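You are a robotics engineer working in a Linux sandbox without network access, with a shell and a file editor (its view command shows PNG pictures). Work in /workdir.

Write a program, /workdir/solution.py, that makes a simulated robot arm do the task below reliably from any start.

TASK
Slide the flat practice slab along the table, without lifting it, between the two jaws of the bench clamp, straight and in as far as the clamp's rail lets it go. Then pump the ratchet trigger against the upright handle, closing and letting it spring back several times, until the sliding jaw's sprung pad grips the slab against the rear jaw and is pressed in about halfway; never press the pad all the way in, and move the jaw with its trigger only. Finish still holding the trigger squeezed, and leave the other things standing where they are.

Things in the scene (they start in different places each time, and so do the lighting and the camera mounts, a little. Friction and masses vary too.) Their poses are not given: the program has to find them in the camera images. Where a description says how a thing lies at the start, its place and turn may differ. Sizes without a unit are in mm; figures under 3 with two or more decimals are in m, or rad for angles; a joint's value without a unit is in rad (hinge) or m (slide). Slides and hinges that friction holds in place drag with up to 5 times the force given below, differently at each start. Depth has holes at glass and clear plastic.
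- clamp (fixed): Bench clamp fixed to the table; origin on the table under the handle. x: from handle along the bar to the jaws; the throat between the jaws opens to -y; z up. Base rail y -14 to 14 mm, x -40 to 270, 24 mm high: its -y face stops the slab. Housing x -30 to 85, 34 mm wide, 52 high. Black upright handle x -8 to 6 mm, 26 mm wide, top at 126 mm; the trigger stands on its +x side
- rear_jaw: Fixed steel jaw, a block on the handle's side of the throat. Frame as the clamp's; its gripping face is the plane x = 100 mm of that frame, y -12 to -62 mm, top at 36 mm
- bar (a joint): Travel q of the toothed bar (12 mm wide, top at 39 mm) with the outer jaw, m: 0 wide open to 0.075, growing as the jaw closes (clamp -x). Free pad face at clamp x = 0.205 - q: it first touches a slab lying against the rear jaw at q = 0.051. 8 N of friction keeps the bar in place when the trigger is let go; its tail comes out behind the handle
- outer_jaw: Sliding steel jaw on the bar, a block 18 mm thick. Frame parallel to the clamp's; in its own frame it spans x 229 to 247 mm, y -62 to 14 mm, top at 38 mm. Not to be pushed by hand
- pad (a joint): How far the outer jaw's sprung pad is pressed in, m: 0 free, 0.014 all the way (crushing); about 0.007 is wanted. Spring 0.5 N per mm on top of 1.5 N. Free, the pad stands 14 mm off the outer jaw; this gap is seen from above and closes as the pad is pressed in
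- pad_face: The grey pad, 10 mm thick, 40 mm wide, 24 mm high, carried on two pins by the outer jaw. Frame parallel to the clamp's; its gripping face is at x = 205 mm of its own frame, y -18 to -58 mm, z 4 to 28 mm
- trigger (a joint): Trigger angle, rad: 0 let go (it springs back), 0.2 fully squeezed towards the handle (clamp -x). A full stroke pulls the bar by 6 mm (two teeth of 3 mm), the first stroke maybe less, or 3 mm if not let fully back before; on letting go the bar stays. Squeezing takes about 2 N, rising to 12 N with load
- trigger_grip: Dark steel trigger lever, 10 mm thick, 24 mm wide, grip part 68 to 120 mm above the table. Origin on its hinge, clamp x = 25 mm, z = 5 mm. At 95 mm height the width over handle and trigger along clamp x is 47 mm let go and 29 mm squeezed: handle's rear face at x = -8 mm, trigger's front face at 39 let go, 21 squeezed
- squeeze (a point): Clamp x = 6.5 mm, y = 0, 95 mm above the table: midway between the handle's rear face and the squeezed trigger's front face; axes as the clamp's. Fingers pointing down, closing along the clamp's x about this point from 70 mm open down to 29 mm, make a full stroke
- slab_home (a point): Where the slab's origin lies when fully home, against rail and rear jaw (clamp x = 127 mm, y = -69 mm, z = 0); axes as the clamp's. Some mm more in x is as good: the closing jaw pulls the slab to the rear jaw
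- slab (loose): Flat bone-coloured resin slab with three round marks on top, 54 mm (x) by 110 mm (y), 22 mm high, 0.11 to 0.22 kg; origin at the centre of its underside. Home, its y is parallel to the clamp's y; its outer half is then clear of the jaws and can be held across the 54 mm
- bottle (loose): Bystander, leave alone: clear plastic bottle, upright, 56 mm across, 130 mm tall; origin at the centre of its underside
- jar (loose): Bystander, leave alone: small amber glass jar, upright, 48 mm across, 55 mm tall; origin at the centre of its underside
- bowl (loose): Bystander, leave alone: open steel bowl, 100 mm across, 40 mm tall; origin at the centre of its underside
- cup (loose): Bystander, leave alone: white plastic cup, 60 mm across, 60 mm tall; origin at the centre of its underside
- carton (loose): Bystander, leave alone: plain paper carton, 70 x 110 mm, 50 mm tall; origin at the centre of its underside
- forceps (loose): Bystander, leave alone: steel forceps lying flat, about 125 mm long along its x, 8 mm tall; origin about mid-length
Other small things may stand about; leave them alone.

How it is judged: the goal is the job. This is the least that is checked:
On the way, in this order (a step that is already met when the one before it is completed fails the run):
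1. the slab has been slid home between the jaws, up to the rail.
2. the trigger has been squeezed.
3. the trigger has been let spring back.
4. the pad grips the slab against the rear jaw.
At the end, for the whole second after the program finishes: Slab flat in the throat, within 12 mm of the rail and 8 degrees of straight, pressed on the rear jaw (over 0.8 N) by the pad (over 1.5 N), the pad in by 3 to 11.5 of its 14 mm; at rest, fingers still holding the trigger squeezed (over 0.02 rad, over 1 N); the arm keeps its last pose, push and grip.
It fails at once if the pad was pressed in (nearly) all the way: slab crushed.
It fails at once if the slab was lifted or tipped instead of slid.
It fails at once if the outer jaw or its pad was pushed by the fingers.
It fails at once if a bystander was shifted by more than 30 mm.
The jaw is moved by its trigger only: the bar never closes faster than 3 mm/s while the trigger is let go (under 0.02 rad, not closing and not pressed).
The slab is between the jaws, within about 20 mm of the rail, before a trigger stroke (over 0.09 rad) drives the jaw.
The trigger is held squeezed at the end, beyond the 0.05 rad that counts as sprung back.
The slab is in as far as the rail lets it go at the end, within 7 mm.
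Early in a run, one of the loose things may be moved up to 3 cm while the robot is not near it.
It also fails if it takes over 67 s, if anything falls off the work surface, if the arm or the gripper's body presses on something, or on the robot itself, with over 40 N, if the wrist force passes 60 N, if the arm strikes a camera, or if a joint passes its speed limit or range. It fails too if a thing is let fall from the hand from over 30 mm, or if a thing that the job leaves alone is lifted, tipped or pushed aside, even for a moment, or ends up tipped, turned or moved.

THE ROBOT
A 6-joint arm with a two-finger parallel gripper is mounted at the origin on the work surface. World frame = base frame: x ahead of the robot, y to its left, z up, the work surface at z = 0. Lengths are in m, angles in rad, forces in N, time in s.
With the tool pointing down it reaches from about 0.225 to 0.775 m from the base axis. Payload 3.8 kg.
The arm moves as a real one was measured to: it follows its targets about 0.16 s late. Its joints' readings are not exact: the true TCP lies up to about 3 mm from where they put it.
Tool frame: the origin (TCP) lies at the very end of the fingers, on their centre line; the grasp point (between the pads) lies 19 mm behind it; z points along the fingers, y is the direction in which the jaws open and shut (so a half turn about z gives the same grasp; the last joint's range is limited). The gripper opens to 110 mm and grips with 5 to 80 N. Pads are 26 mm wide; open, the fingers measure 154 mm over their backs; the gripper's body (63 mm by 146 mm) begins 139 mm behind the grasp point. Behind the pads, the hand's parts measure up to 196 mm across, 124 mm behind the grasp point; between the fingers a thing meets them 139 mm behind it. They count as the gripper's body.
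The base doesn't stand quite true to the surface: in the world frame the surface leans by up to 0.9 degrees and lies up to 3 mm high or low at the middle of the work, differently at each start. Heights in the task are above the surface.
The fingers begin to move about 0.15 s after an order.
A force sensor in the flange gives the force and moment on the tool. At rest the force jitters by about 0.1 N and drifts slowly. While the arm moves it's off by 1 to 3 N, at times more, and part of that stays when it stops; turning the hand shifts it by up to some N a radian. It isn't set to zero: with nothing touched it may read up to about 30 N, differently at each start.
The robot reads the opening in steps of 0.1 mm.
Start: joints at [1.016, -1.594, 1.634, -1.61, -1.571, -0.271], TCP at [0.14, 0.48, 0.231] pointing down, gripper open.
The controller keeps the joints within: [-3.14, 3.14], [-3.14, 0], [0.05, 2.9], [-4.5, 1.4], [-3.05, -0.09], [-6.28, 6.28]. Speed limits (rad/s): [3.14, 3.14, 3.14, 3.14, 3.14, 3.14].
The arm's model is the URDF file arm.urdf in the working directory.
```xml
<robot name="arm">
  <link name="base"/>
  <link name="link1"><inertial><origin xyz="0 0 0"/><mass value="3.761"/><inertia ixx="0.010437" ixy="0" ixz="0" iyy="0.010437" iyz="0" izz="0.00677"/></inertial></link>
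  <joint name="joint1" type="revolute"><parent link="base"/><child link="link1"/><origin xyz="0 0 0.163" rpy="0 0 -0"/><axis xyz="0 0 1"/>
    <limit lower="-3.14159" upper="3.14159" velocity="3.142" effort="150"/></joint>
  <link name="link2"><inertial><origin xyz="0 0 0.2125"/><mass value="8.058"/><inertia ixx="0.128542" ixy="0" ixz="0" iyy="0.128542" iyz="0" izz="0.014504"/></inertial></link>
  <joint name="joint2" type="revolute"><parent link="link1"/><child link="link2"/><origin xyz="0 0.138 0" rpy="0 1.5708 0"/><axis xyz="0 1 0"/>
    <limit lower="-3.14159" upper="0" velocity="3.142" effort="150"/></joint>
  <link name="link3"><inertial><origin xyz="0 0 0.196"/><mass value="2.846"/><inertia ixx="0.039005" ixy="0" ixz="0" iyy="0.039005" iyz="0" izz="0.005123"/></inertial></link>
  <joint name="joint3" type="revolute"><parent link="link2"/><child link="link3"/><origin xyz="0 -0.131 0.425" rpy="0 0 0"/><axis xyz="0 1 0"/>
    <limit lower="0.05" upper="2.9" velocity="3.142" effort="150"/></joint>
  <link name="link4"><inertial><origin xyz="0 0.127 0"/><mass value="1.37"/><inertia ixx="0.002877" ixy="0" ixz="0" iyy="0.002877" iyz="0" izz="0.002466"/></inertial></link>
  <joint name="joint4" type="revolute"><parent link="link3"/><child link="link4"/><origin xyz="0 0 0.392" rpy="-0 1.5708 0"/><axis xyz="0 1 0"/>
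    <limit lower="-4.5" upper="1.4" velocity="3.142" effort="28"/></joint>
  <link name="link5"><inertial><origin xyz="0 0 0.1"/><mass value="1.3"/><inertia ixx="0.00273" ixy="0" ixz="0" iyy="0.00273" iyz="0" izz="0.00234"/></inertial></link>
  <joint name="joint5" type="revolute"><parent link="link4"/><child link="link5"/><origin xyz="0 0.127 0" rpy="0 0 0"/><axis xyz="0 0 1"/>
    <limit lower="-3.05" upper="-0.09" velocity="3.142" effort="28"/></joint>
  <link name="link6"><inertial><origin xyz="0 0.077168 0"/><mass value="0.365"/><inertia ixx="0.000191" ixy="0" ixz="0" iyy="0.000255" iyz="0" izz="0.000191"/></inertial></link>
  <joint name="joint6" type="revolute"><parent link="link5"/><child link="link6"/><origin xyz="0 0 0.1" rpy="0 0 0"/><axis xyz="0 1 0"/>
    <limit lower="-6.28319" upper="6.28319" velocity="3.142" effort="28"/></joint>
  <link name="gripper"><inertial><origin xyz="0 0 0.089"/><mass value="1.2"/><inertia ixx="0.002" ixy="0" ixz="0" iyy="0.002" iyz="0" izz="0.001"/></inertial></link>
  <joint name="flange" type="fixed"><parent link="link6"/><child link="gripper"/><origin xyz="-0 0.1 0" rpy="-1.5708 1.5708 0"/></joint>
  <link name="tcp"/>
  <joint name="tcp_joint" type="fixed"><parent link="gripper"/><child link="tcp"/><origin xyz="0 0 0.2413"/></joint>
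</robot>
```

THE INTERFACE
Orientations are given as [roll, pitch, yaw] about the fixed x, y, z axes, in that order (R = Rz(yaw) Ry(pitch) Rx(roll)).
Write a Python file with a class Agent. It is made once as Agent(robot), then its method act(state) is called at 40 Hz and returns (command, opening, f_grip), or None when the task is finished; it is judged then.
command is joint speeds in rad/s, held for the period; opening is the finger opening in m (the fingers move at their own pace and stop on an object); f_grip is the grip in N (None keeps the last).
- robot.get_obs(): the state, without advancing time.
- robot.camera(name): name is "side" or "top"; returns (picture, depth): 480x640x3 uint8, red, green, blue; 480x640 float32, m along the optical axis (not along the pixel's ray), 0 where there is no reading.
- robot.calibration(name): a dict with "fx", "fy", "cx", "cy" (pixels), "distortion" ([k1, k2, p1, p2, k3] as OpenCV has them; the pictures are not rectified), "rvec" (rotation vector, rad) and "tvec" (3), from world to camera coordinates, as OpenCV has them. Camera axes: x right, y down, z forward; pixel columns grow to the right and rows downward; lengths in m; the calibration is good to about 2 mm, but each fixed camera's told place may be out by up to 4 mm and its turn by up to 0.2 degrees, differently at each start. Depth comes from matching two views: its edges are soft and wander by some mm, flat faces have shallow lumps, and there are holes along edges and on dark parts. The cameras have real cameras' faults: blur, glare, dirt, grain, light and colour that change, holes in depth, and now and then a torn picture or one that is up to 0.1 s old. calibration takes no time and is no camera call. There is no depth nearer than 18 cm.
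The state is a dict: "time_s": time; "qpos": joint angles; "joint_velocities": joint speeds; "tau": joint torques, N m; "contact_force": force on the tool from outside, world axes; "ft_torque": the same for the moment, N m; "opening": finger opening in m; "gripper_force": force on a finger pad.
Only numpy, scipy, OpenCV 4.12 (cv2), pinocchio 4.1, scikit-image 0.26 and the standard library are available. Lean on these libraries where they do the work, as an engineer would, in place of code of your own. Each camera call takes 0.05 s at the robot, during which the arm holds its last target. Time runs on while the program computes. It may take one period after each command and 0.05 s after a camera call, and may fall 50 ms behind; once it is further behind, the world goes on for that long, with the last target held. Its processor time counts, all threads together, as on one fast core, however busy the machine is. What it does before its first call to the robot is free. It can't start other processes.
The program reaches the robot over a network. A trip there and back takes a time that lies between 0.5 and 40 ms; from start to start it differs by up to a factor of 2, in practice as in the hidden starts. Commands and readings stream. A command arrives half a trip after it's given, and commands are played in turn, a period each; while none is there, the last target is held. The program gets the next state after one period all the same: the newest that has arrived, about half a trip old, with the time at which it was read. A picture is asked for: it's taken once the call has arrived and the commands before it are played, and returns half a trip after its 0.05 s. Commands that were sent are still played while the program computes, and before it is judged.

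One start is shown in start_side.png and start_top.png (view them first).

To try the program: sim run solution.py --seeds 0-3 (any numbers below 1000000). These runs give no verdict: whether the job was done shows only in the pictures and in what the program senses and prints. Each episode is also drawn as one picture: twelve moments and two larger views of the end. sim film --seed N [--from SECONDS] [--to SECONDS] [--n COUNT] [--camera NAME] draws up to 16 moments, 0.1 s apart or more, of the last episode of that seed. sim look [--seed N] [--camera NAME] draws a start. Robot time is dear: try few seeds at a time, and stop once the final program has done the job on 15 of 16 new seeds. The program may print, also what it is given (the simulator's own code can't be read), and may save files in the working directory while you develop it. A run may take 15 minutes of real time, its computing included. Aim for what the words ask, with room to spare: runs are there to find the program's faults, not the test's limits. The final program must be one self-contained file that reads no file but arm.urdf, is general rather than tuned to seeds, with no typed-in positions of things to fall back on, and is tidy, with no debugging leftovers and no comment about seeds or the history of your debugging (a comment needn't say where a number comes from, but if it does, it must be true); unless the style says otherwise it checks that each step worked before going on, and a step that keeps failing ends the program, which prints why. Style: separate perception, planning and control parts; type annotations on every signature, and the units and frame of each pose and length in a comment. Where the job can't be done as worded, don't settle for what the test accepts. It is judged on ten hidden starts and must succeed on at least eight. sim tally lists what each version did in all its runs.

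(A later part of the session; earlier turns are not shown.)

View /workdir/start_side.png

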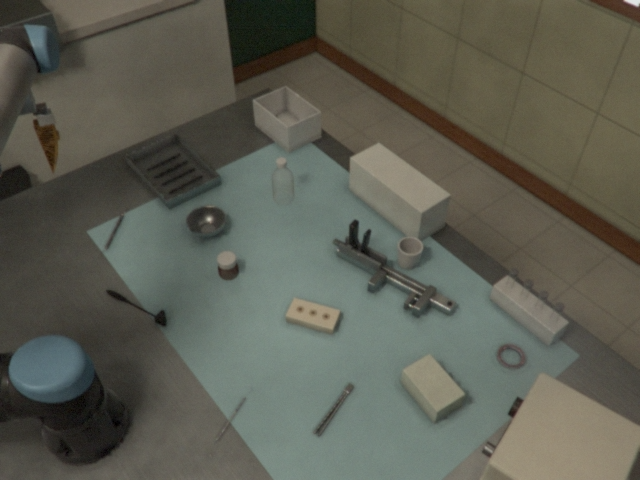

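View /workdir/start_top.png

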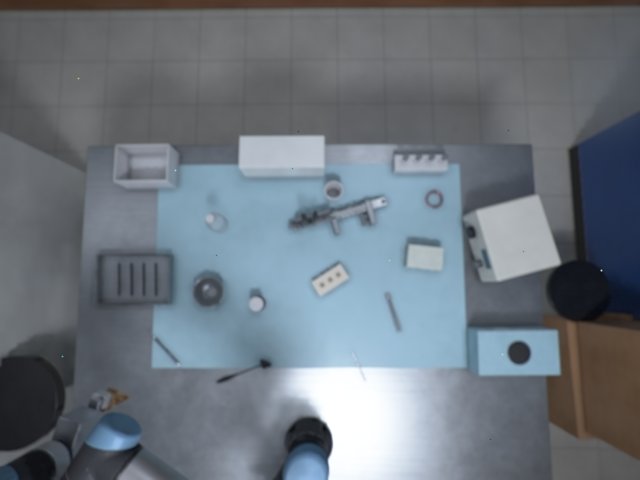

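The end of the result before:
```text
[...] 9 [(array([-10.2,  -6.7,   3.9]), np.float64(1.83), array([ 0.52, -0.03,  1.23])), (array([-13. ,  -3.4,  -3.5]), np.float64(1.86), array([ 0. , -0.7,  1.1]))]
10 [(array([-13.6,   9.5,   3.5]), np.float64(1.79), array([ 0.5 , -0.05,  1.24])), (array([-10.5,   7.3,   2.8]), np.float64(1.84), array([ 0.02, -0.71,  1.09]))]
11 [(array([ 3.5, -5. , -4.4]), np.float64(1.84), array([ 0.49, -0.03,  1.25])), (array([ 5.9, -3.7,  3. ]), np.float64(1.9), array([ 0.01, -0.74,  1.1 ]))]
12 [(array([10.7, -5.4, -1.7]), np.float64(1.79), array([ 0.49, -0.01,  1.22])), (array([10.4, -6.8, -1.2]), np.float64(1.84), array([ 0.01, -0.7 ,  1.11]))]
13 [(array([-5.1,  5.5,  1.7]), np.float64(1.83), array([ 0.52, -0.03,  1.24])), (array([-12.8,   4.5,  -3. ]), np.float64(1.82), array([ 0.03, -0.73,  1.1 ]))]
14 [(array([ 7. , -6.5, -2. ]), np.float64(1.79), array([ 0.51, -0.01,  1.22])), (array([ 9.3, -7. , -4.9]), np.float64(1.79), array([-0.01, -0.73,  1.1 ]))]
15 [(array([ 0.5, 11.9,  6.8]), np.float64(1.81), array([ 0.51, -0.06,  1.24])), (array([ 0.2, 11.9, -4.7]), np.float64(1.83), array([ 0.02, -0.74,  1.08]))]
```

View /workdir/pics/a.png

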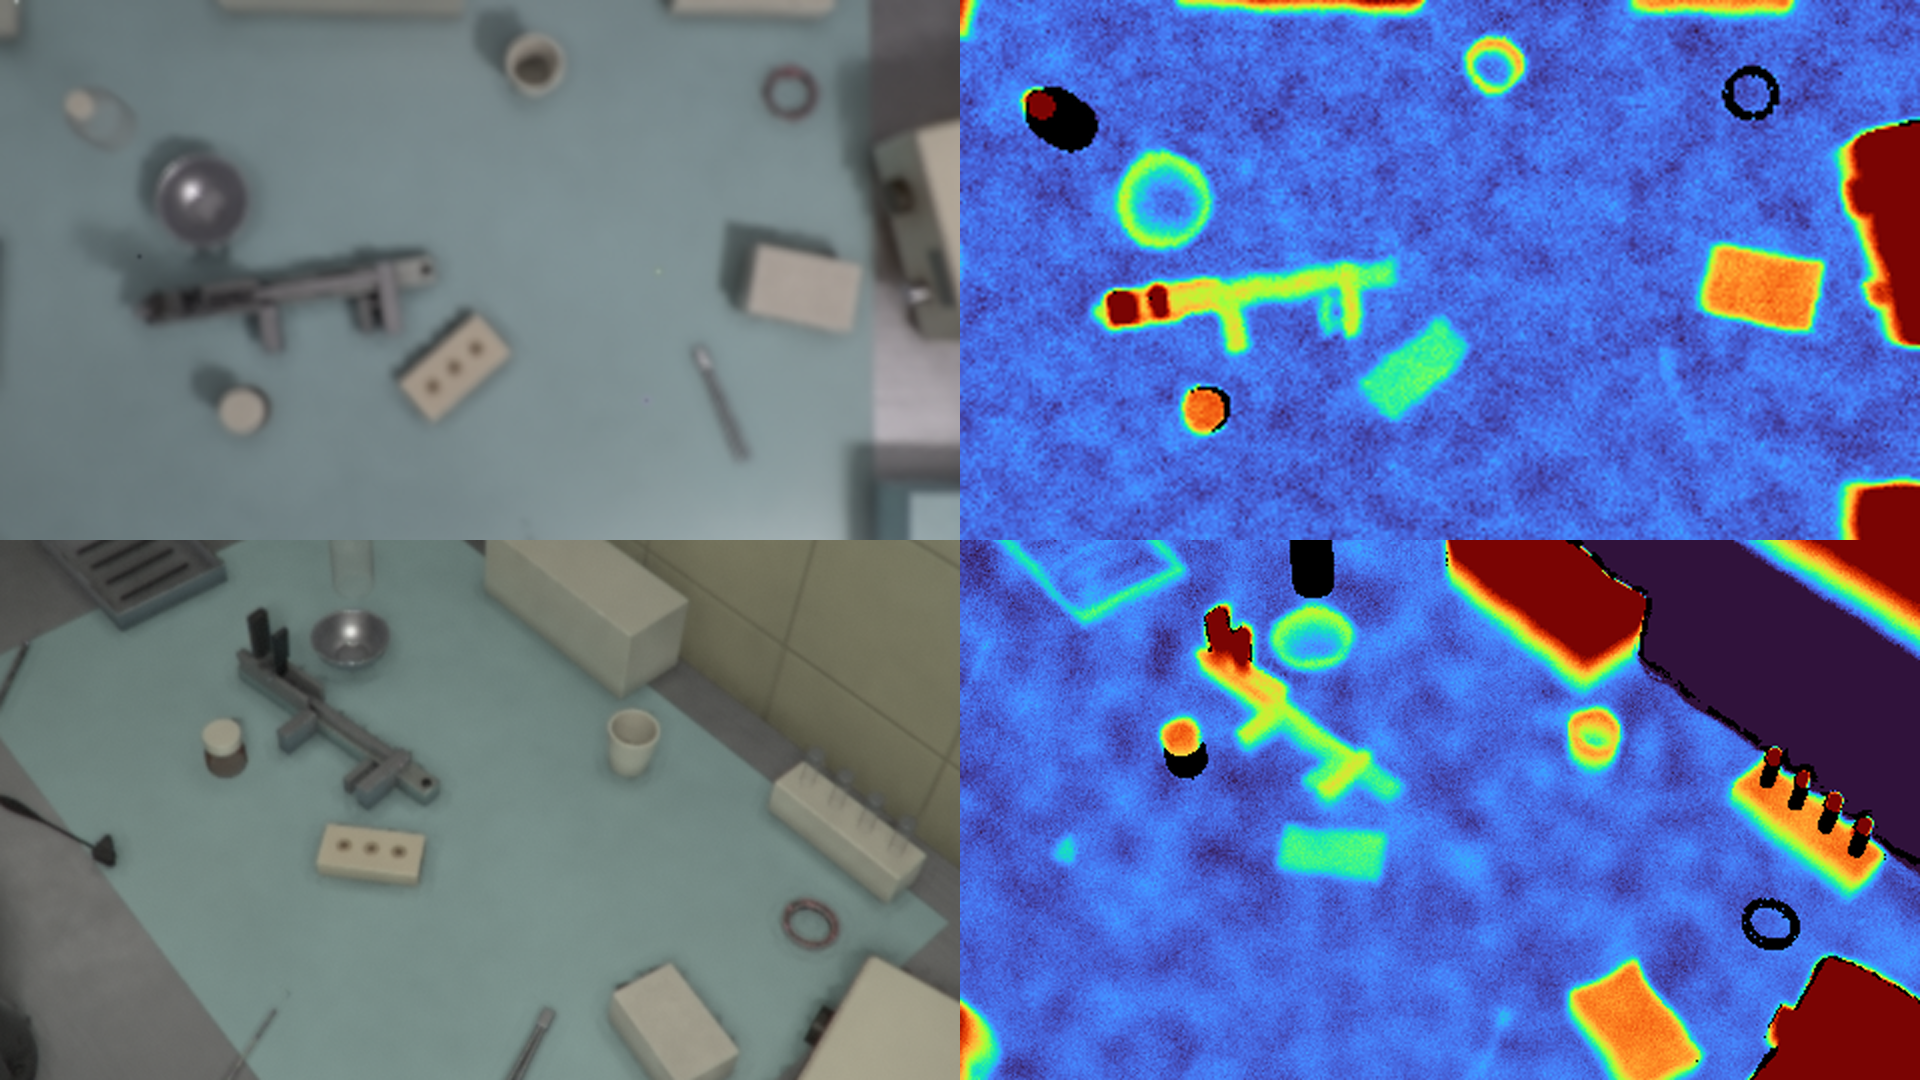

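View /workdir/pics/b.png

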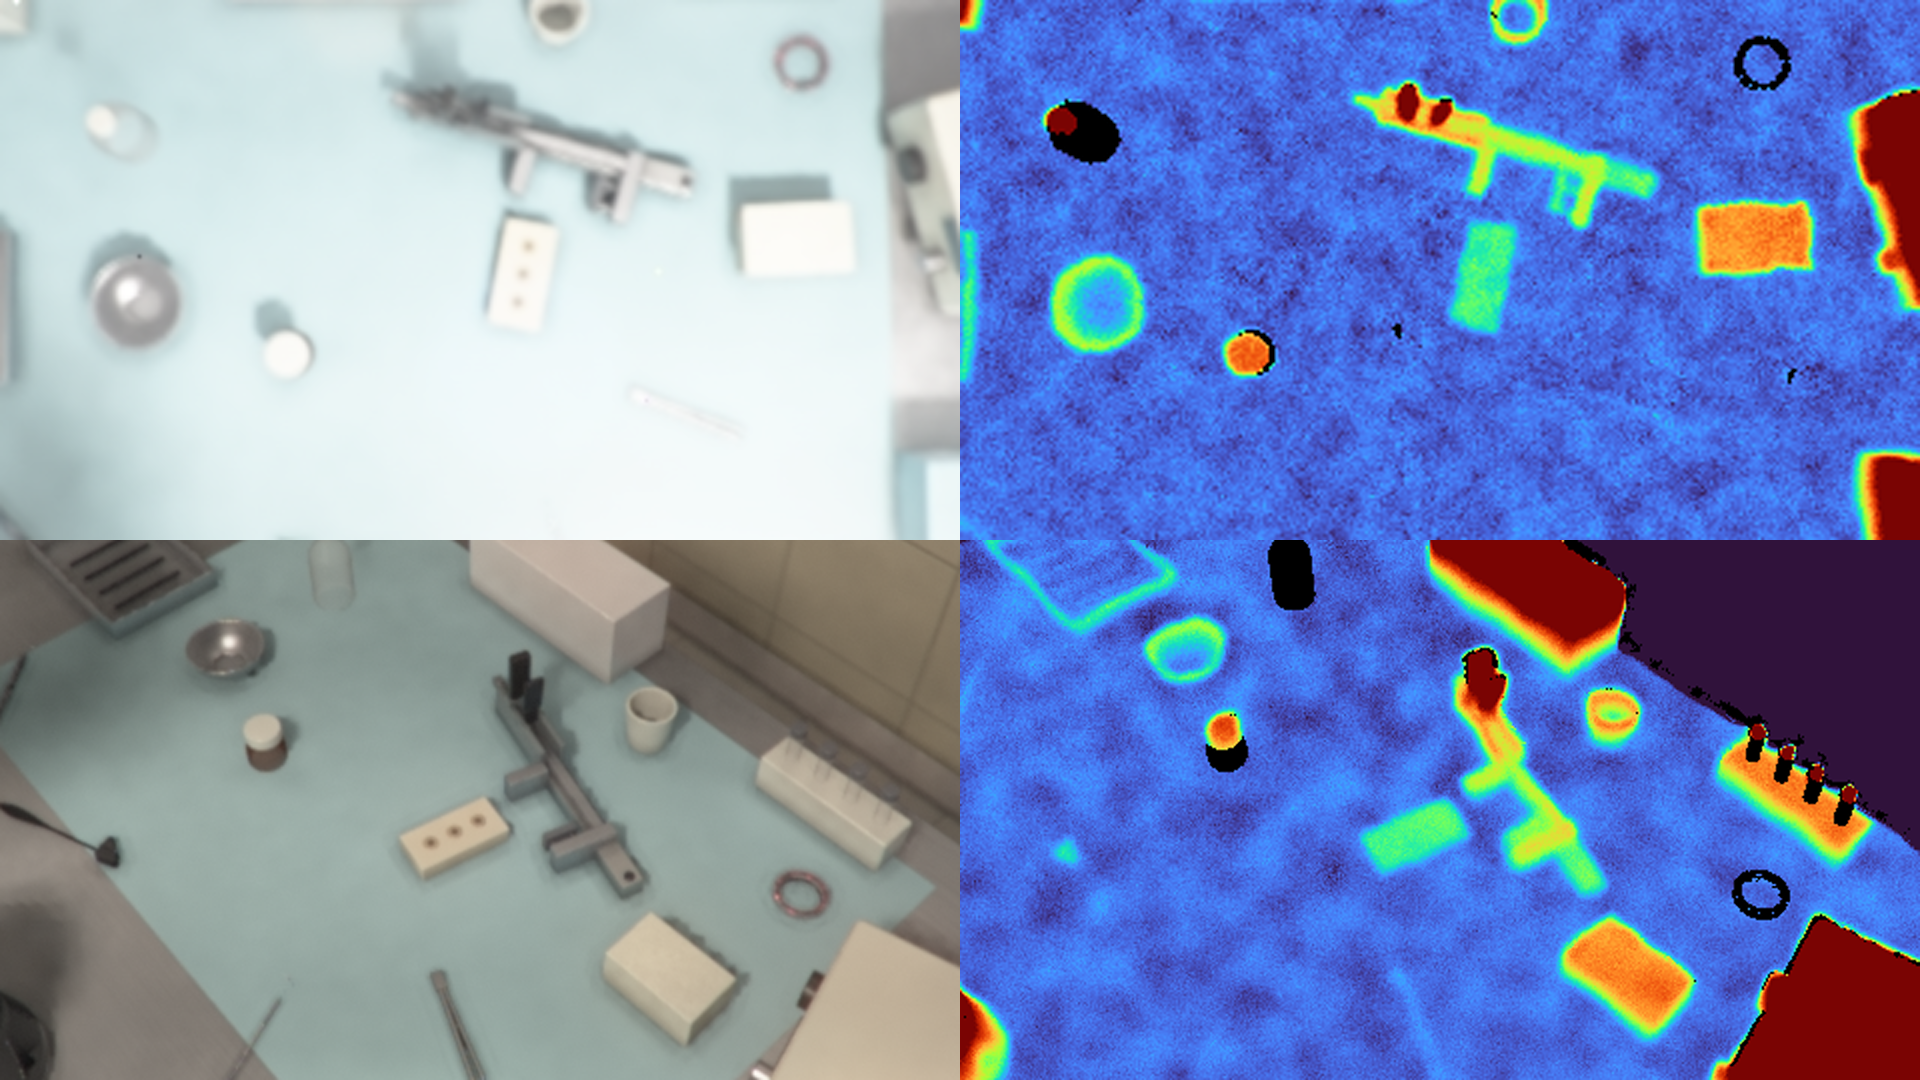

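```bash
cd /workdir; cat > p_head.py <<'E'
"""Slide a slab into a bench clamp and ratchet the clamp shut on it.

Units are m, rad, N and s throughout. Frames:
  world  the robot's base frame.
  table  the world frame tilted and raised onto the work surface, which is its z = 0.
  clamp  origin under the handle, x along the bar to the jaws, throat towards -y, z up.
  slab   origin at the centre of the slab's underside, y along its length, z up.
A "planar pose" is (x, y, yaw) in m, m, rad. A "box" is (x0, x1, y0, y1, z0, z1) in m.
"""
from dataclasses import dataclass
from itertools import product
from typing import Any, Callable, Generator, Optional

import cv2
import numpy as np
import pinocchio as pin
from scipy import ndimage, optimize
from scipy.spatial.transform import Rotation
from skimage.graph import MCP_Geometric

cv2.setNumThreads(1)

Array = np.ndarray
State = dict[str, Any]
Command = tuple[Array, float, float]  # joint speeds (rad/s), opening (m), grip (N)
Steps = Generator[Command, None, Any]


class StepFailed(Exception):
    """A step of the job did not work; the message says why."""


# ======================================================================================
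# Geometry of the things
# ======================================================================================

WORK_CENTRE = np.array([0.5, 0.0, 0.0])  # m, world: middle of the arm's reach
SLAB_WIDTH, SLAB_LENGTH, SLAB_HEIGHT = 0.054, 0.110, 0.022  # m, along slab x, y, z
SLAB_BOXES = np.array([[-27, 27, -55, 55, 0, 22]]) * 1e-3  # m, slab frame
CLAMP_FIXED_BOXES = np.array([  # m, clamp frame
    [-40, 270, -14, 14, 0, 24],  # rail
    [-30, 85, -17, 17, 0, 52],  # housing
    [-8, 6, -13, 13, 52, 126],  # handle
    [29, 39, -12, 12, 52, 120],  # trigger, let go
    [82, 100, -62, -12, 0, 36],  # rear jaw
]) * 1e-3
CLAMP_SLIDING_BOXES = np.array([  # m, clamp frame, at zero travel
    [0, 229, -6, 6, 24, 39],  # bar
    [205, 215, -58, -18, 4, 28],  # pad
    [229, 247, -62, 14, 2, 38],  # outer jaw
]) * 1e-3
REAR_JAW_X, OPEN_PAD_X = 0.100, 0.205  # m, clamp x of the two gripping faces
JAW_TIP_Y = -0.062  # m, clamp y of the throat's mouth
SLAB_HOME = np.array([0.127, -0.069, 0.0])  # planar pose, clamp frame
TOUCH_TRAVEL = 0.051  # m of bar travel at which the pad meets the slab


def clamp_boxes(travel: float) -> Array:
    """The clamp's boxes (m, clamp frame) at a bar travel (m); the outer jaw comes last."""
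    sliding = CLAMP_SLIDING_BOXES.copy()
    sliding[:, :2] -= np.array([[travel], [min(travel, TOUCH_TRAVEL)], [travel]])
    return np.vstack([CLAMP_FIXED_BOXES, sliding])


def turn_z(yaw: float) -> Array:
    """Rotation matrix for a turn (rad) about z."""
    c, s = np.cos(yaw), np.sin(yaw)
    return np.array([[c, -s, 0.0], [s, c, 0.0], [0.0, 0.0, 1.0]])


def from_local(pose: Array, points: Array) -> Array:
    """Points (..., 3; m) given in a planar pose's own frame, in that pose's parent frame."""
    return points @ turn_z(pose[2]).T + [pose[0], pose[1], 0.0]


def to_local(pose: Array, points: Array) -> Array:
    """Points (..., 3; m) given in a planar pose's parent frame, in that pose's own frame."""
    return (points - [pose[0], pose[1], 0.0]) @ turn_z(pose[2])


def compose(pose: Array, local: Array) -> Array:
    """A planar pose given in the frame of `pose`, in that pose's parent frame."""
    return pose + turn_z(pose[2]) @ local


def wrap(angle: float, period: float = 2 * np.pi) -> float:
    """The equivalent angle (rad) nearest to zero."""
    return (angle + period / 2) % period - period / 2


E
cat > p_perc.py <<'E'
# ======================================================================================
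# Perception
# ======================================================================================

CELL = 0.003  # m, side of a map cell
MAP_ORIGIN = np.array([0.12, -0.51])  # m, table x and y of cell (0, 0)
MAP_SHAPE = (256, 340)  # cells along table x and y
MAP_POINTS = np.dstack([*(np.indices(MAP_SHAPE) * CELL + MAP_ORIGIN[:, None, None]),
                        np.zeros(MAP_SHAPE)])  # m, table frame: the cells' centres


def sample(image: Array, pixels: Array) -> Array:
    """Interpolate an image at a 2-D array of (column, row) positions."""
    return cv2.remap(image, pixels.astype(np.float32), None, cv2.INTER_LINEAR,
                     borderMode=cv2.BORDER_REPLICATE)


def table_frame(plane: Array) -> pin.SE3:
    """The table frame in the world, from (slope in x, slope in y, m high at WORK_CENTRE)."""
    tilt = Rotation.from_rotvec([plane[1], -plane[0], 0.0]).as_matrix()
    return pin.SE3(tilt, WORK_CENTRE + [0.0, 0.0, plane[2]] - tilt @ WORK_CENTRE)


class Camera:
    """A fixed camera. Its pose is in the world frame until `level` puts it in the table frame."""

    def __init__(self, calibration: dict[str, Any]) -> None:
        self.matrix = np.array([[calibration["fx"], 0.0, calibration["cx"]],
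                                [0.0, calibration["fy"], calibration["cy"]], [0.0, 0.0, 1.0]])
        self.rectify = cv2.initUndistortRectifyMap(
            self.matrix, np.asarray(calibration["distortion"], float), None, self.matrix,
            (640, 480), cv2.CV_32FC1)
        self.axes = Rotation.from_rotvec(np.array(calibration["rvec"])).as_matrix().T
        self.origin = -self.axes @ calibration["tvec"]  # m

    def points(self, depth: Array) -> Array:
        """The point (m) that each pixel of a rectified depth picture shows."""
        rows, columns = np.indices(depth.shape, np.float32)
        mapping = np.column_stack([self.axes @ np.linalg.inv(self.matrix), self.origin])
        return cv2.transform(cv2.merge([columns * depth, rows * depth, depth]), mapping)

    def project(self, points: Array) -> Array:
        """Rectified (column, row) positions of points (..., 3; m)."""
        scaled = (points - self.origin) @ (self.axes @ self.matrix.T)
        return scaled[..., :2] / scaled[..., 2:]

    def level(self, depth: Array) -> Array:
        """Fit the surface, refer the camera to it, and return the plane as in `table_frame`."""
        points = self.points(depth)[::3, ::3].reshape(-1, 3) - WORK_CENTRE
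        points = points[np.all(np.abs(points) < [0.28, 0.42, 0.025], axis=1)]
        if len(points) < 500:
            raise StepFailed("the work surface is not in view")
        design = np.column_stack([points[:, :2], np.ones(len(points))])
        inside = np.ones(len(points), bool)
        for band in (0.010, 0.006, 0.004, 0.004):  # m
            plane = np.linalg.lstsq(design[inside], points[inside, 2], rcond=None)[0]
            inside = np.abs(design @ plane - points[:, 2]) < band
        table = table_frame(plane)
        self.axes, self.origin = table.rotation.T @ self.axes, table.actInv(self.origin)
        return plane

    def fuse(self, frames: list[tuple[Array, Array]]) -> tuple[Array, Array]:
        """Rectified median of three frames: colour, and depth (m, NaN without a reading)."""
        colour, depth = (np.maximum(np.minimum(a, b), np.minimum(np.maximum(a, b), c))
                         for a, b, c in zip(*frames))
        depth = cv2.remap(depth, *self.rectify, cv2.INTER_NEAREST)
        depth[depth == 0] = np.nan
        return cv2.remap(colour.astype(np.float32), *self.rectify, cv2.INTER_LINEAR), depth


@dataclass
class View:
    """What one camera sees at one moment."""
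    camera: Camera
    colour: Array  # rectified RGB, 0 to 255
    points: Array  # m, table frame, one per pixel; NaN without a reading


def height_map(points: Array) -> Array:
    """Greatest height (m) of the points (m, table frame) over each map cell."""
    points = points[points[..., 2] > -0.02]
    cells = np.rint((points[:, :2] - MAP_ORIGIN) / CELL).astype(int)
    inside = np.all((cells >= 0) & (cells < MAP_SHAPE), axis=1)
    heights = np.full(MAP_SHAPE, -1.0, np.float32)
    np.maximum.at(heights, tuple(cells[inside].T), points[inside, 2])
    filled = cv2.morphologyEx(heights, cv2.MORPH_CLOSE, np.ones((3, 3)))
    return np.maximum(np.where(heights > -1.0, heights, filled), 0.0)


def match_shape(heights: Array, boxes: Array, yaws: Array, stride: int) -> tuple[Array, float]:
    """Planar pose (table frame) at which boxes best match a height map, and the rms misfit (m)."""
    ceiling, rim = 0.06, 0.012  # m: tallest height compared; bare table compared round the shape
    coarse = np.minimum(heights, ceiling)[::stride, ::stride].astype(np.float32)
    step = CELL * stride
    corners = np.array(list(product((boxes[:, 0].min() - rim, boxes[:, 1].max() + rim),
                                    (boxes[:, 2].min() - rim, boxes[:, 3].max() + rim), (0.0,))))
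    best_pose, best_misfit = np.zeros(3), np.inf
    for yaw in yaws:
        extent = corners @ turn_z(yaw).T
        low, high = extent.min(axis=0), extent.max(axis=0)
        grid = np.dstack(np.mgrid[low[0]:high[0]:step, low[1]:high[1]:step]) @ turn_z(yaw)[:2, :2]
        x, y = grid[..., :1], grid[..., 1:]
        outside = np.maximum(np.maximum(boxes[:, 0] - x, x - boxes[:, 1]),
                             np.maximum(boxes[:, 2] - y, y - boxes[:, 3]))
        template = np.minimum(((outside <= 0) * boxes[:, 5]).max(axis=2), ceiling)
        mask = (outside.min(axis=2) < rim).astype(np.float32)
        errors = cv2.matchTemplate(coarse, template.astype(np.float32), cv2.TM_SQDIFF, mask=mask)
        least, _, (column, row), _ = cv2.minMaxLoc(errors)
        misfit = float(np.sqrt(max(least, 0.0) / mask.sum()))
        if misfit < best_misfit:
            best_misfit = misfit
            best_pose = np.append(MAP_ORIGIN + np.array([row, column]) * step - low[:2], yaw)
    return best_pose, best_misfit


def box_distance(points: Array, boxes: Array) -> Array:
    """Signed distance (m) from points (..., 3; m) to the nearest of the boxes in the same frame."""
    beyond = np.maximum(boxes[:, ::2] - points[..., None, :], points[..., None, :] - boxes[:, 1::2])
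    return (np.linalg.norm(np.maximum(beyond, 0.0), axis=-1)
            + np.minimum(beyond.max(axis=-1), 0.0)).min(axis=-1)


E
cat p_head.py p_perc.py > lib.py
cat > t1.py <<'E'
from lib import *
import pickle,time
def views(i):
    d=pickle.load(open(f'data/s{i}.pkl','rb'));V=[]
    for n in('top','side'):
        c=Camera(d[n+'_cal']);col,dep=c.fuse(d[n][:3]);c.level(dep);V.append(View(c,col,c.points(dep)))
    return V
def rect(v,pose,z,x0=-.07,x1=.29,y0=-.09,y1=.04,s=.00075):
    X,Y=np.meshgrid(np.arange(x0,x1,s),np.arange(y1,y0,-s))
    im=cv2.remap(v.colour,v.camera.project(from_local(pose,np.dstack([X,Y,X*0+z]))).astype('f4'),None,cv2.INTER_CUBIC)
    return np.clip(im[...,::-1]*240/np.percentile(im,99.5),0,255).astype('u1')
if __name__=='__main__':
  ims=[]
  for i in range(16):
    t=time.process_time();V=views(i);H=height_map(V[0].points);t1=time.process_time()
    p,m=match_shape(H,clamp_boxes(.02),np.radians(np.arange(0,360,4)),2);t2=time.process_time()
    s,ms=match_shape(H,SLAB_BOXES,np.radians(np.arange(0,180,6)),1);t3=time.process_time()
    print(i,p.round(3),round(m,4),s.round(3),round(ms,4),np.round([t1-t,t2-t1,t3-t2],2))
    ims.append(np.hstack([rect(v,p,.038) for v in V]))
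  cv2.imwrite('pics/a.png',np.hstack([np.vstack(ims[:8]),np.vstack(ims[8:])]))
E
python3 t1.py
```

View /workdir/pics/a.png

```text
0 [0.662 0.025 4.398] 0.0134 [0.457 0.051 1.571] 0.0049 [0.09 0.17 0.18]
1 [0.69  0.046 4.957] 0.0127 [ 0.542 -0.206  1.466] 0.0051 [0.06 0.17 0.17]
2 [0.704 0.053 4.468] 0.0113 [ 0.431 -0.059  1.78 ] 0.0051 [0.04 0.17 0.18]
3 [ 6.580e-01 -4.000e-03  4.747e+00] 0.0119 [ 0.465 -0.151  2.723] 0.0048 [0.04 0.17 0.17]
4 [0.554 0.203 4.468] 0.014 [ 0.557 -0.107  2.409] 0.0053 [0.03 0.17 0.17]
5 [0.547 0.199 4.608] 0.0116 [ 0.505 -0.166  3.037] 0.0052 [0.03 0.17 0.17]
6 [0.684 0.151 4.677] 0.0152 [ 0.584 -0.128  0.733] 0.005 [0.03 0.17 0.17]
7 [0.638 0.205 4.538] 0.0134 [ 0.412 -0.165  0.524] 0.005 [0.03 0.17 0.17]
8 [0.508 0.237 4.887] 0.0133 [ 0.452 -0.053  0.733] 0.0051 [0.03 0.17 0.17]
9 [ 0.598 -0.009  4.887] 0.0111 [0.491 0.032 2.513] 0.0053 [0.03 0.17 0.17]
10 [ 0.686 -0.031  4.468] 0.013 [ 0.482 -0.049  0.628] 0.0051 [0.03 0.17 0.18]
11 [ 0.704 -0.023  4.398] 0.0142 [ 0.527 -0.107  1.361] 0.0087 [0.04 0.18 0.18]
12 [0.53  0.163 4.538] 0.0146 [ 0.506 -0.233  0.733] 0.005 [0.03 0.17 0.17]
13 [0.68  0.181 4.538] 0.0154 [ 0.496 -0.078  1.571] 0.0049 [0.04 0.17 0.18]
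14 [0.69  0.028 4.957] 0.0124 [ 0.535 -0.025  3.037] 0.0053 [0.03 0.17 0.18]
15 [0.602 0.107 4.468] 0.0143 [ 0.397 -0.204  1.571] 0.0053 [0.03 0.17 0.18]
```

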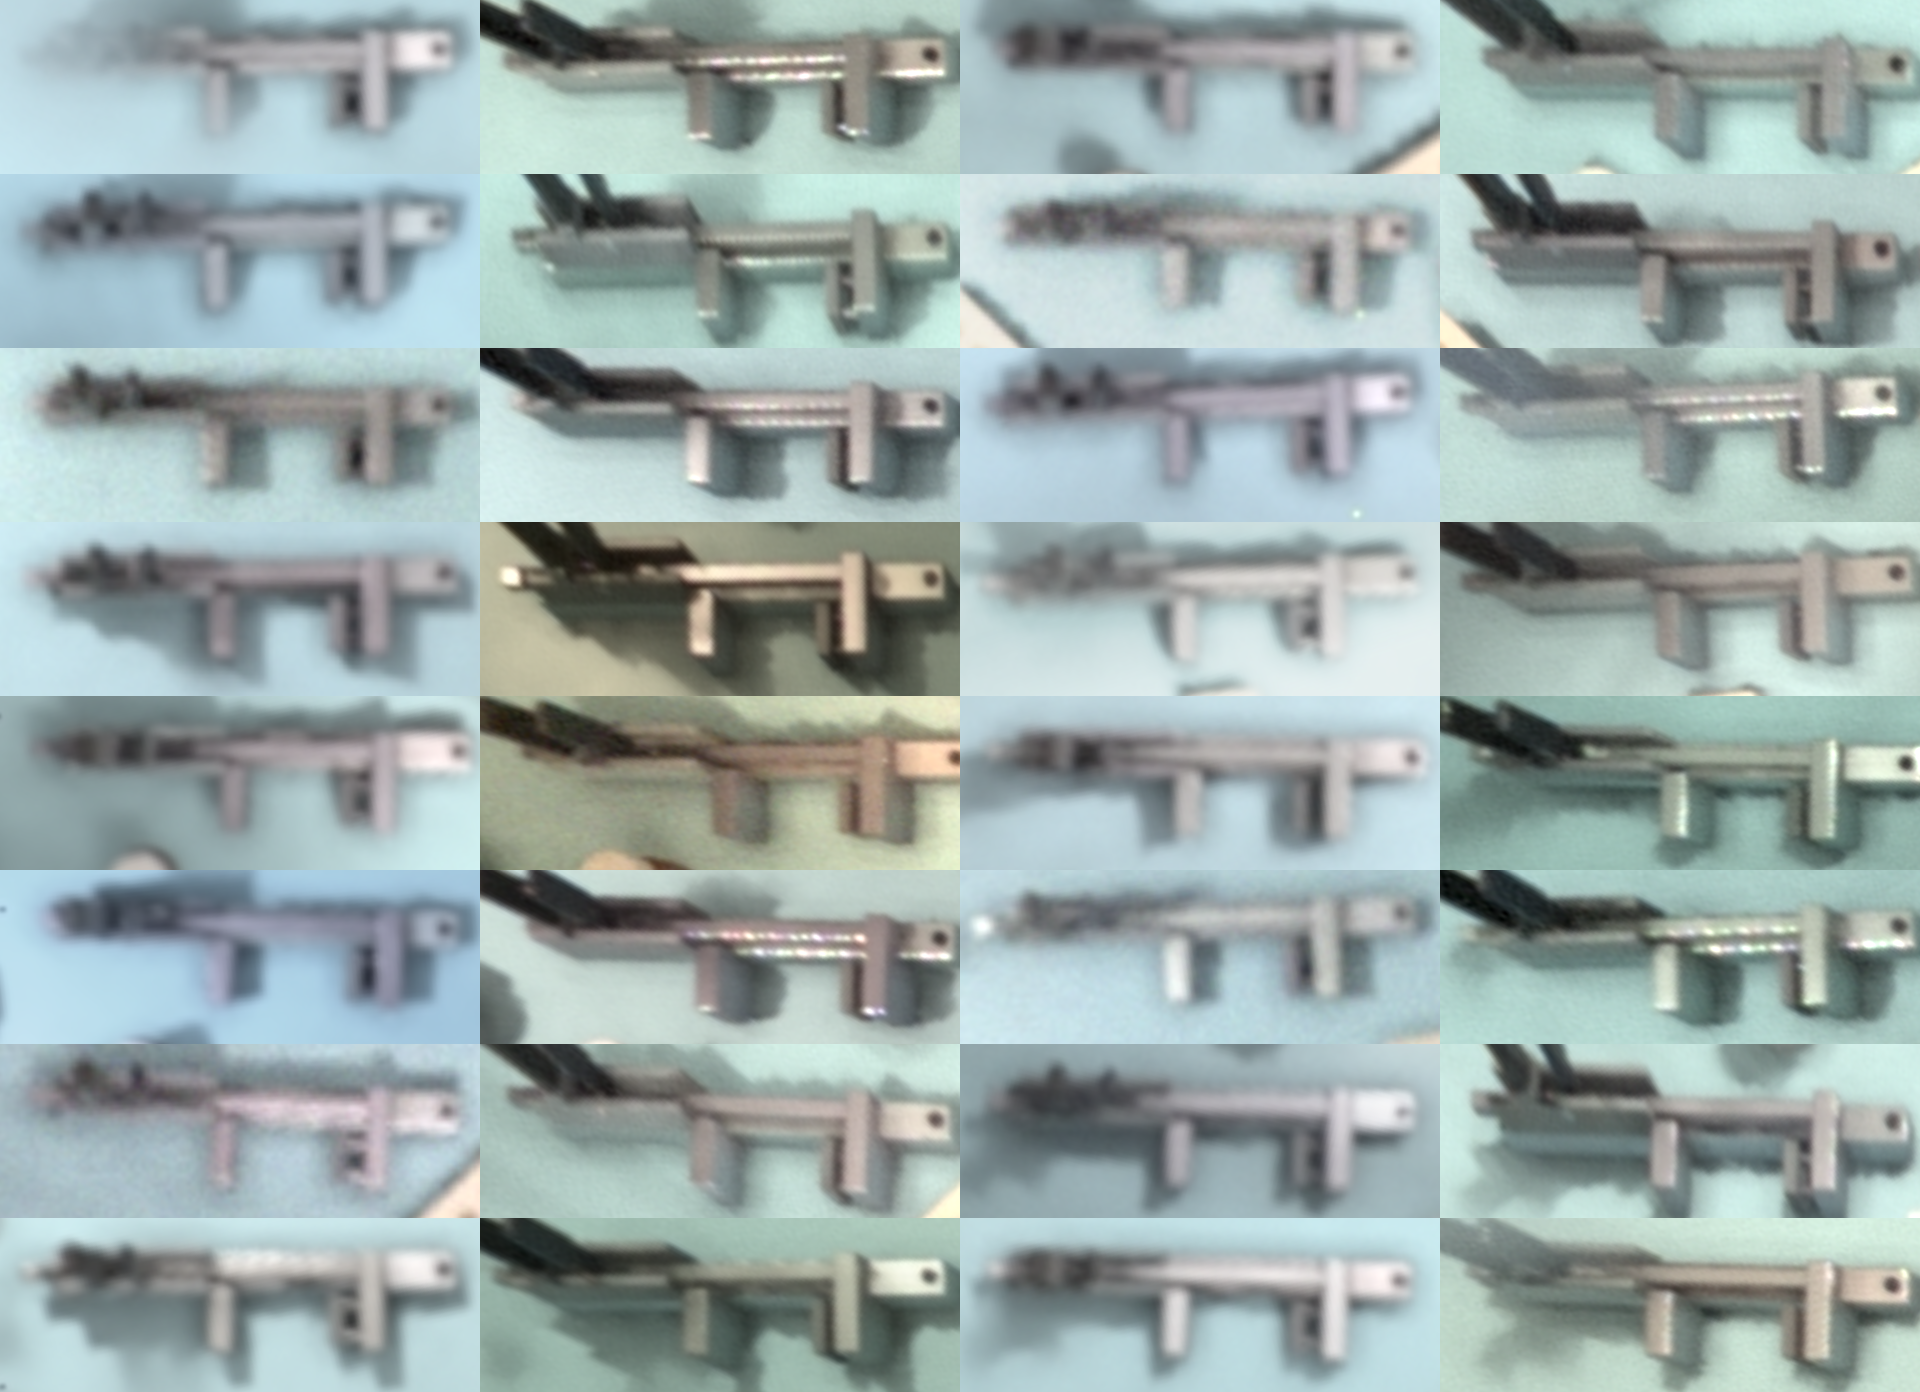

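```bash
cd /workdir; sed -i 's/\[82, 100, -62, -12, 0, 36\]/[85, 100, -62, -12, 0, 36]/' p_head.py
cat > p_perc2.py <<'E'
def fit_to_depth(view: View, boxes: Array, pose: Array) -> tuple[Array, int]:
    """Refine the planar pose (table frame) of boxes on the depth; also count the points on them."""
    points = view.points[(view.points[..., 2] > 0.009) & (view.points[..., 2] < boxes[:, 5].max() + 0.01)]
    local = to_local(pose, points)
    hull = np.column_stack([boxes[:, ::2].min(axis=0), boxes[:, 1::2].max(axis=0)]).reshape(1, 6)
    points = points[box_distance(local, hull) < 0.014]
    points = points[box_distance(to_local(pose, points), boxes) < 0.014]
    if len(points) < 50:
        return pose, 0
    fit = optimize.least_squares(lambda p: box_distance(to_local(p, points), boxes), pose,
                                 loss="soft_l1", f_scale=0.003, x_scale=[1, 1, 10], max_nfev=15)
    return fit.x, int(np.sum(np.abs(fit.fun) < 0.005))


class EdgeModel:
    """The level edges of some boxes that a camera can see, as short pieces to match to its picture."""

    def __init__(self, view: View, boxes: Array, pose: Array, hiding: Array) -> None:
        """`boxes` and the boxes `hiding` them: m, in the frame of the planar `pose` (table frame)."""
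        self.view = view
        pieces, normals = [], []
        for box, along, side, level in product(boxes, (0, 1), (0, 1), (4, 5)):
            across = 1 - along
            start, stop = box[2 * along] + 0.002, box[2 * along + 1] - 0.002
            count = max(1, round((stop - start) / 0.012))
            edge = np.full((count, 5, 3), box[level])
            edge[..., along] = np.linspace(start, stop, count * 5).reshape(count, 5)
            edge[..., across] = box[2 * across + side]
            pieces.append(edge)
            normals.append(np.tile(np.eye(3)[across], (count, 1, 1)))
        pieces, normals = np.vstack(pieces), np.vstack(normals)
        middle = pieces[:, 2, None]
        ray = to_local(pose, view.camera.origin) - middle
        low, high = (hiding[:, ::2] - middle) / ray, (hiding[:, 1::2] - middle) / ray
        enter, leave = np.minimum(low, high).max(axis=2), np.maximum(low, high).min(axis=2)
        seen = ~np.any(leave > np.maximum(enter, 0.0) + 1e-4, axis=1)
        self.probes = np.hstack([pieces + 0.0015 * normals, pieces - 0.0015 * normals])[seen]

    def contrast(self, pose: Array) -> float:
        """Summed colour contrast across the pieces, with the boxes at a planar pose (table frame)."""
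        colours = sample(self.view.colour, self.view.camera.project(from_local(pose, self.probes)))
        step = np.log((colours[:, :5].sum(axis=1) + 25) / (colours[:, 5:].sum(axis=1) + 25))
        step -= SHADE * step.mean(axis=1, keepdims=True)  # shadows change brightness more than hue
        return float(np.log1p(np.linalg.norm(step, axis=1) / SAT).sum())
SHADE=0.6;SAT=0.05

def climb(score: Callable[[Array], float], start: Array, steps: Array) -> Array:
    """The local maximum of a score near `start`; `steps` are first moves, in the same units."""
    simplex = np.vstack([np.zeros(len(start)), np.eye(len(start))]) - 1 / (len(start) + 1)
    best = optimize.minimize(lambda u: -score(start + u * steps), simplex[0], method="Nelder-Mead",
                             options={"initial_simplex": simplex, "xatol": 0.02, "fatol": 0.01})
    return start + best.x * steps


def fit_clamp(view: View, pose: Array) -> tuple[Array, float]:
    """From a rough planar pose, the clamp's planar pose (table frame) and its bar travel (m)."""
    travel = rough_travel(view, pose)
    pose, _ = fit_to_depth(view, clamp_boxes(travel), pose)
    travel = rough_travel(view, pose)
    global DBG; DBG=np.append(pose,travel)
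    boxes = clamp_boxes(travel)
    fixed = EdgeModel(view, np.delete(boxes[:-2],3,0), pose, boxes)
    sliding = EdgeModel(view, boxes[-2:], pose, boxes)
    best = climb(lambda p: fixed.contrast(p[:3]) + sliding.contrast(compose(p[:3], [-p[3], 0, 0])),
                 np.append(pose, 0.0), np.array([0.003, 0.003, 0.015, 0.003]))
    return best[:3], travel + best[3]


def rough_travel(view: View, clamp: Array) -> float:
    """Bar travel (m) from the outer jaw's top in the depth; `clamp` is a planar pose, table frame."""
    x, y, _ = to_local(clamp, view.points[np.abs(view.points[..., 2] - 0.039) < 0.008]).T
    x = x[(x > 0.14) & (x < 0.26) & (y > -0.065) & (y < -0.025)]
    if len(x) < 10:
        raise StepFailed("the outer jaw is not in view")
    travels = np.arange(0.0, 0.075, 0.0005)
    middles = CLAMP_SLIDING_BOXES[-1, :2].mean() - travels
    return travels[np.argmax(np.exp(-0.5 * ((x - middles[:, None]) / 0.007) ** 2).sum(axis=1))]


E
cat p_head.py p_perc.py p_perc2.py > lib.py
cat > t2.py <<'E'
from t1 import *
import lib,os
ims=[];E=[]
def draw(v,p,q):
    im=rect(v,p,.038)
    o=to_local(p,v.camera.origin)
    for b in clamp_boxes(q):
        c=np.array([[b[0],b[2],b[5]],[b[1],b[2],b[5]],[b[1],b[3],b[5]],[b[0],b[3],b[5]]]);c=o+(c-o)*(.038-o[2])/(b[5]-o[2])
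        cv2.polylines(im,[(np.c_[(c[:,0]+.07),(.04-c[:,1])]/.00075*16).astype('i4')],True,(0,0,255),1,cv2.LINE_AA,4)
    return im
if __name__=='__main__':
  for i in range(16):
    V=views(i);H=height_map(V[0].points)
    p,m=match_shape(H,clamp_boxes(.02),np.radians(np.arange(240,300,4)),2)
    r=[];t=time.process_time();row=[]
    for v in V:
        a,q=fit_clamp(v,p);r.append((np.append(a,q),lib.DBG));row.append(draw(v,a,q))
    E.append([r[0][0]-r[1][0],r[0][1]-r[1][1],r[0][0]-r[0][1],r[1][0]-r[1][1]])
    print(i,'q',np.round([r[0][0][3]*1e3,r[1][0][3]*1e3],1),*np.round(np.array(E[-1])*1e3,1),round(time.process_time()-t,2))
    ims.append(np.hstack(row))
  print(np.mean(E,0)*1e3,np.std(E,0)*1e3)
  cv2.imwrite('pics/a.png',np.hstack([np.vstack(ims[:8]),np.vstack(ims[8:])]))
E
python3 t2.py
```

View /workdir/pics/a.png

```text
0 q [28.1 22.4] [-1.9 -4.3 -2.3  5.6] [ 0.8 -2.9 -6.2  5. ] [-2.6 -1.2 11.6  2.1] [0.2 0.2 7.8 1.4] 0.18
1 q [28.1 21.4] [ 0.9  1.6 -0.1  6.7] [ 1.8  4.8 -3.7  2. ] [-0.5 -2.6  8.8  4.6] [ 0.4  0.5  5.2 -0.1] 0.21
2 q [24.3 23. ] [-0.8  1.   1.9  1.3] [ -1.5  -1.7 -10.2   2.5] [-1.6 -1.1  8.7  2.8] [-2.4 -3.9 -3.4  4. ] 0.16
3 q [30.2 30.5] [-1.5 -1.2 -1.1 -0.4] [-5.3 -4.4  8.3  4. ] [-0.5 -0.4 -0.4 -0.8] [-4.3 -3.5  9.   3.5] 0.18
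4 q [31.7 17.4] [-1.7 -9.3  6.3 14.3] [-3.  -5.4 11.7 16.5] [ -0.2  -5.9 -10.6   1.2] [-1.5 -1.9 -5.1  3.4] 0.17
5 q [17.6 10.5] [-0.  -2.3  6.4  7.1] [ 1.9 -0.2 -4.4  3. ] [ 1.4 -2.  -8.4  3.6] [  3.3   0.1 -19.2  -0.5] 0.16
6 q [30.3 29.7] [  4.5  -5.2 -13.9   0.6] [-1.2 -4.4  9.4  9. ] [-0.7 -5.9 -9.8 -0.2] [-6.4 -5.2 13.5  8.2] 0.17
7 q [31.2 33.6] [  3.   -3.7 -13.9  -2.5] [  3.5  -5.1 -33.9  -2. ] [-0.4 -2.5  5.5  3.2] [  0.1  -3.8 -14.5   3.6] 0.18
8 q [18.1 19. ] [ 4.6  7.3 -4.6 -1. ] [-2.   2.7  7.1  6. ] [  4.    0.2 -16.3  -0.9] [-2.6 -4.4 -4.5  6. ] 0.17
9 q [19.9 19.8] [ 3.1 -1.2 18.   0.1] [  9.7  -4.4 -18.8   5. ] [  0.6   0.1 -10.5  -2.1] [  7.2  -3.  -47.4   2.8] 0.18
10 q [25.8 26.3] [  1.2  -5.3 -13.3  -0.6] [-5.2 -4.6  3.8  6. ] [ 0.3 -2.3 -2.3  0.3] [-6.1 -1.5 14.7  6.8] 0.21
11 q [32.5 33.8] [-6.5  3.3 16.9 -1.2] [ -1.8  -1.8 -18.    4.5] [-2.7 -0.2 15.1  1.5] [  1.9  -5.4 -19.7   7.3] 0.18
12 q [32.9 30.1] [ 0.9  1.  -2.8  2.9] [  1.3   2.  -24.4  -1. ] [-3.3 -2.6 17.6  4.9] [-2.8 -1.6 -4.   1.1] 0.2
13 q [32.6 31.7] [8.1 2.8 2.6 0.9] [  6.8   0.3 -16.1   4.5] [-2.9 -2.1 17.2  4.1] [-4.2 -4.6 -1.5  7.7] 0.18
14 q [22.5 25.5] [ 0.4  5.2  8.1 -2.9] [ 0.3 -1.1 -9.1  5. ] [-1.9  0.2  4.8 -2.5] [ -2.   -6.1 -12.4   5.5] 0.17
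15 q [26.6 26.1] [ 0.2  2.1 -3.3  0.5] [ 0.4  0.1 -7.4  3. ] [-1.1 -0.1  8.5  1.1] [-0.8 -2.1  4.4  3.6] 0.2
[[ 0.90051862 -0.50832193  0.30415298  1.97251229]
 [ 0.41598494 -1.6298839  -6.98940568  4.5625    ]
 [-0.75823576 -1.7778357   2.47775882  1.43018971]
 [-1.24276944 -2.89939767 -4.81579984  4.02017742]] [[ 3.22634581  4.24457863  9.26235934  4.31848638]
 [ 3.81991324  2.97083175 12.68926068  4.00731753]
 [ 1.78451382  1.86181074 10.63880361  2.26120141]
 [ 3.38409479  2.00578096 15.12346148  2.62292916]]
```

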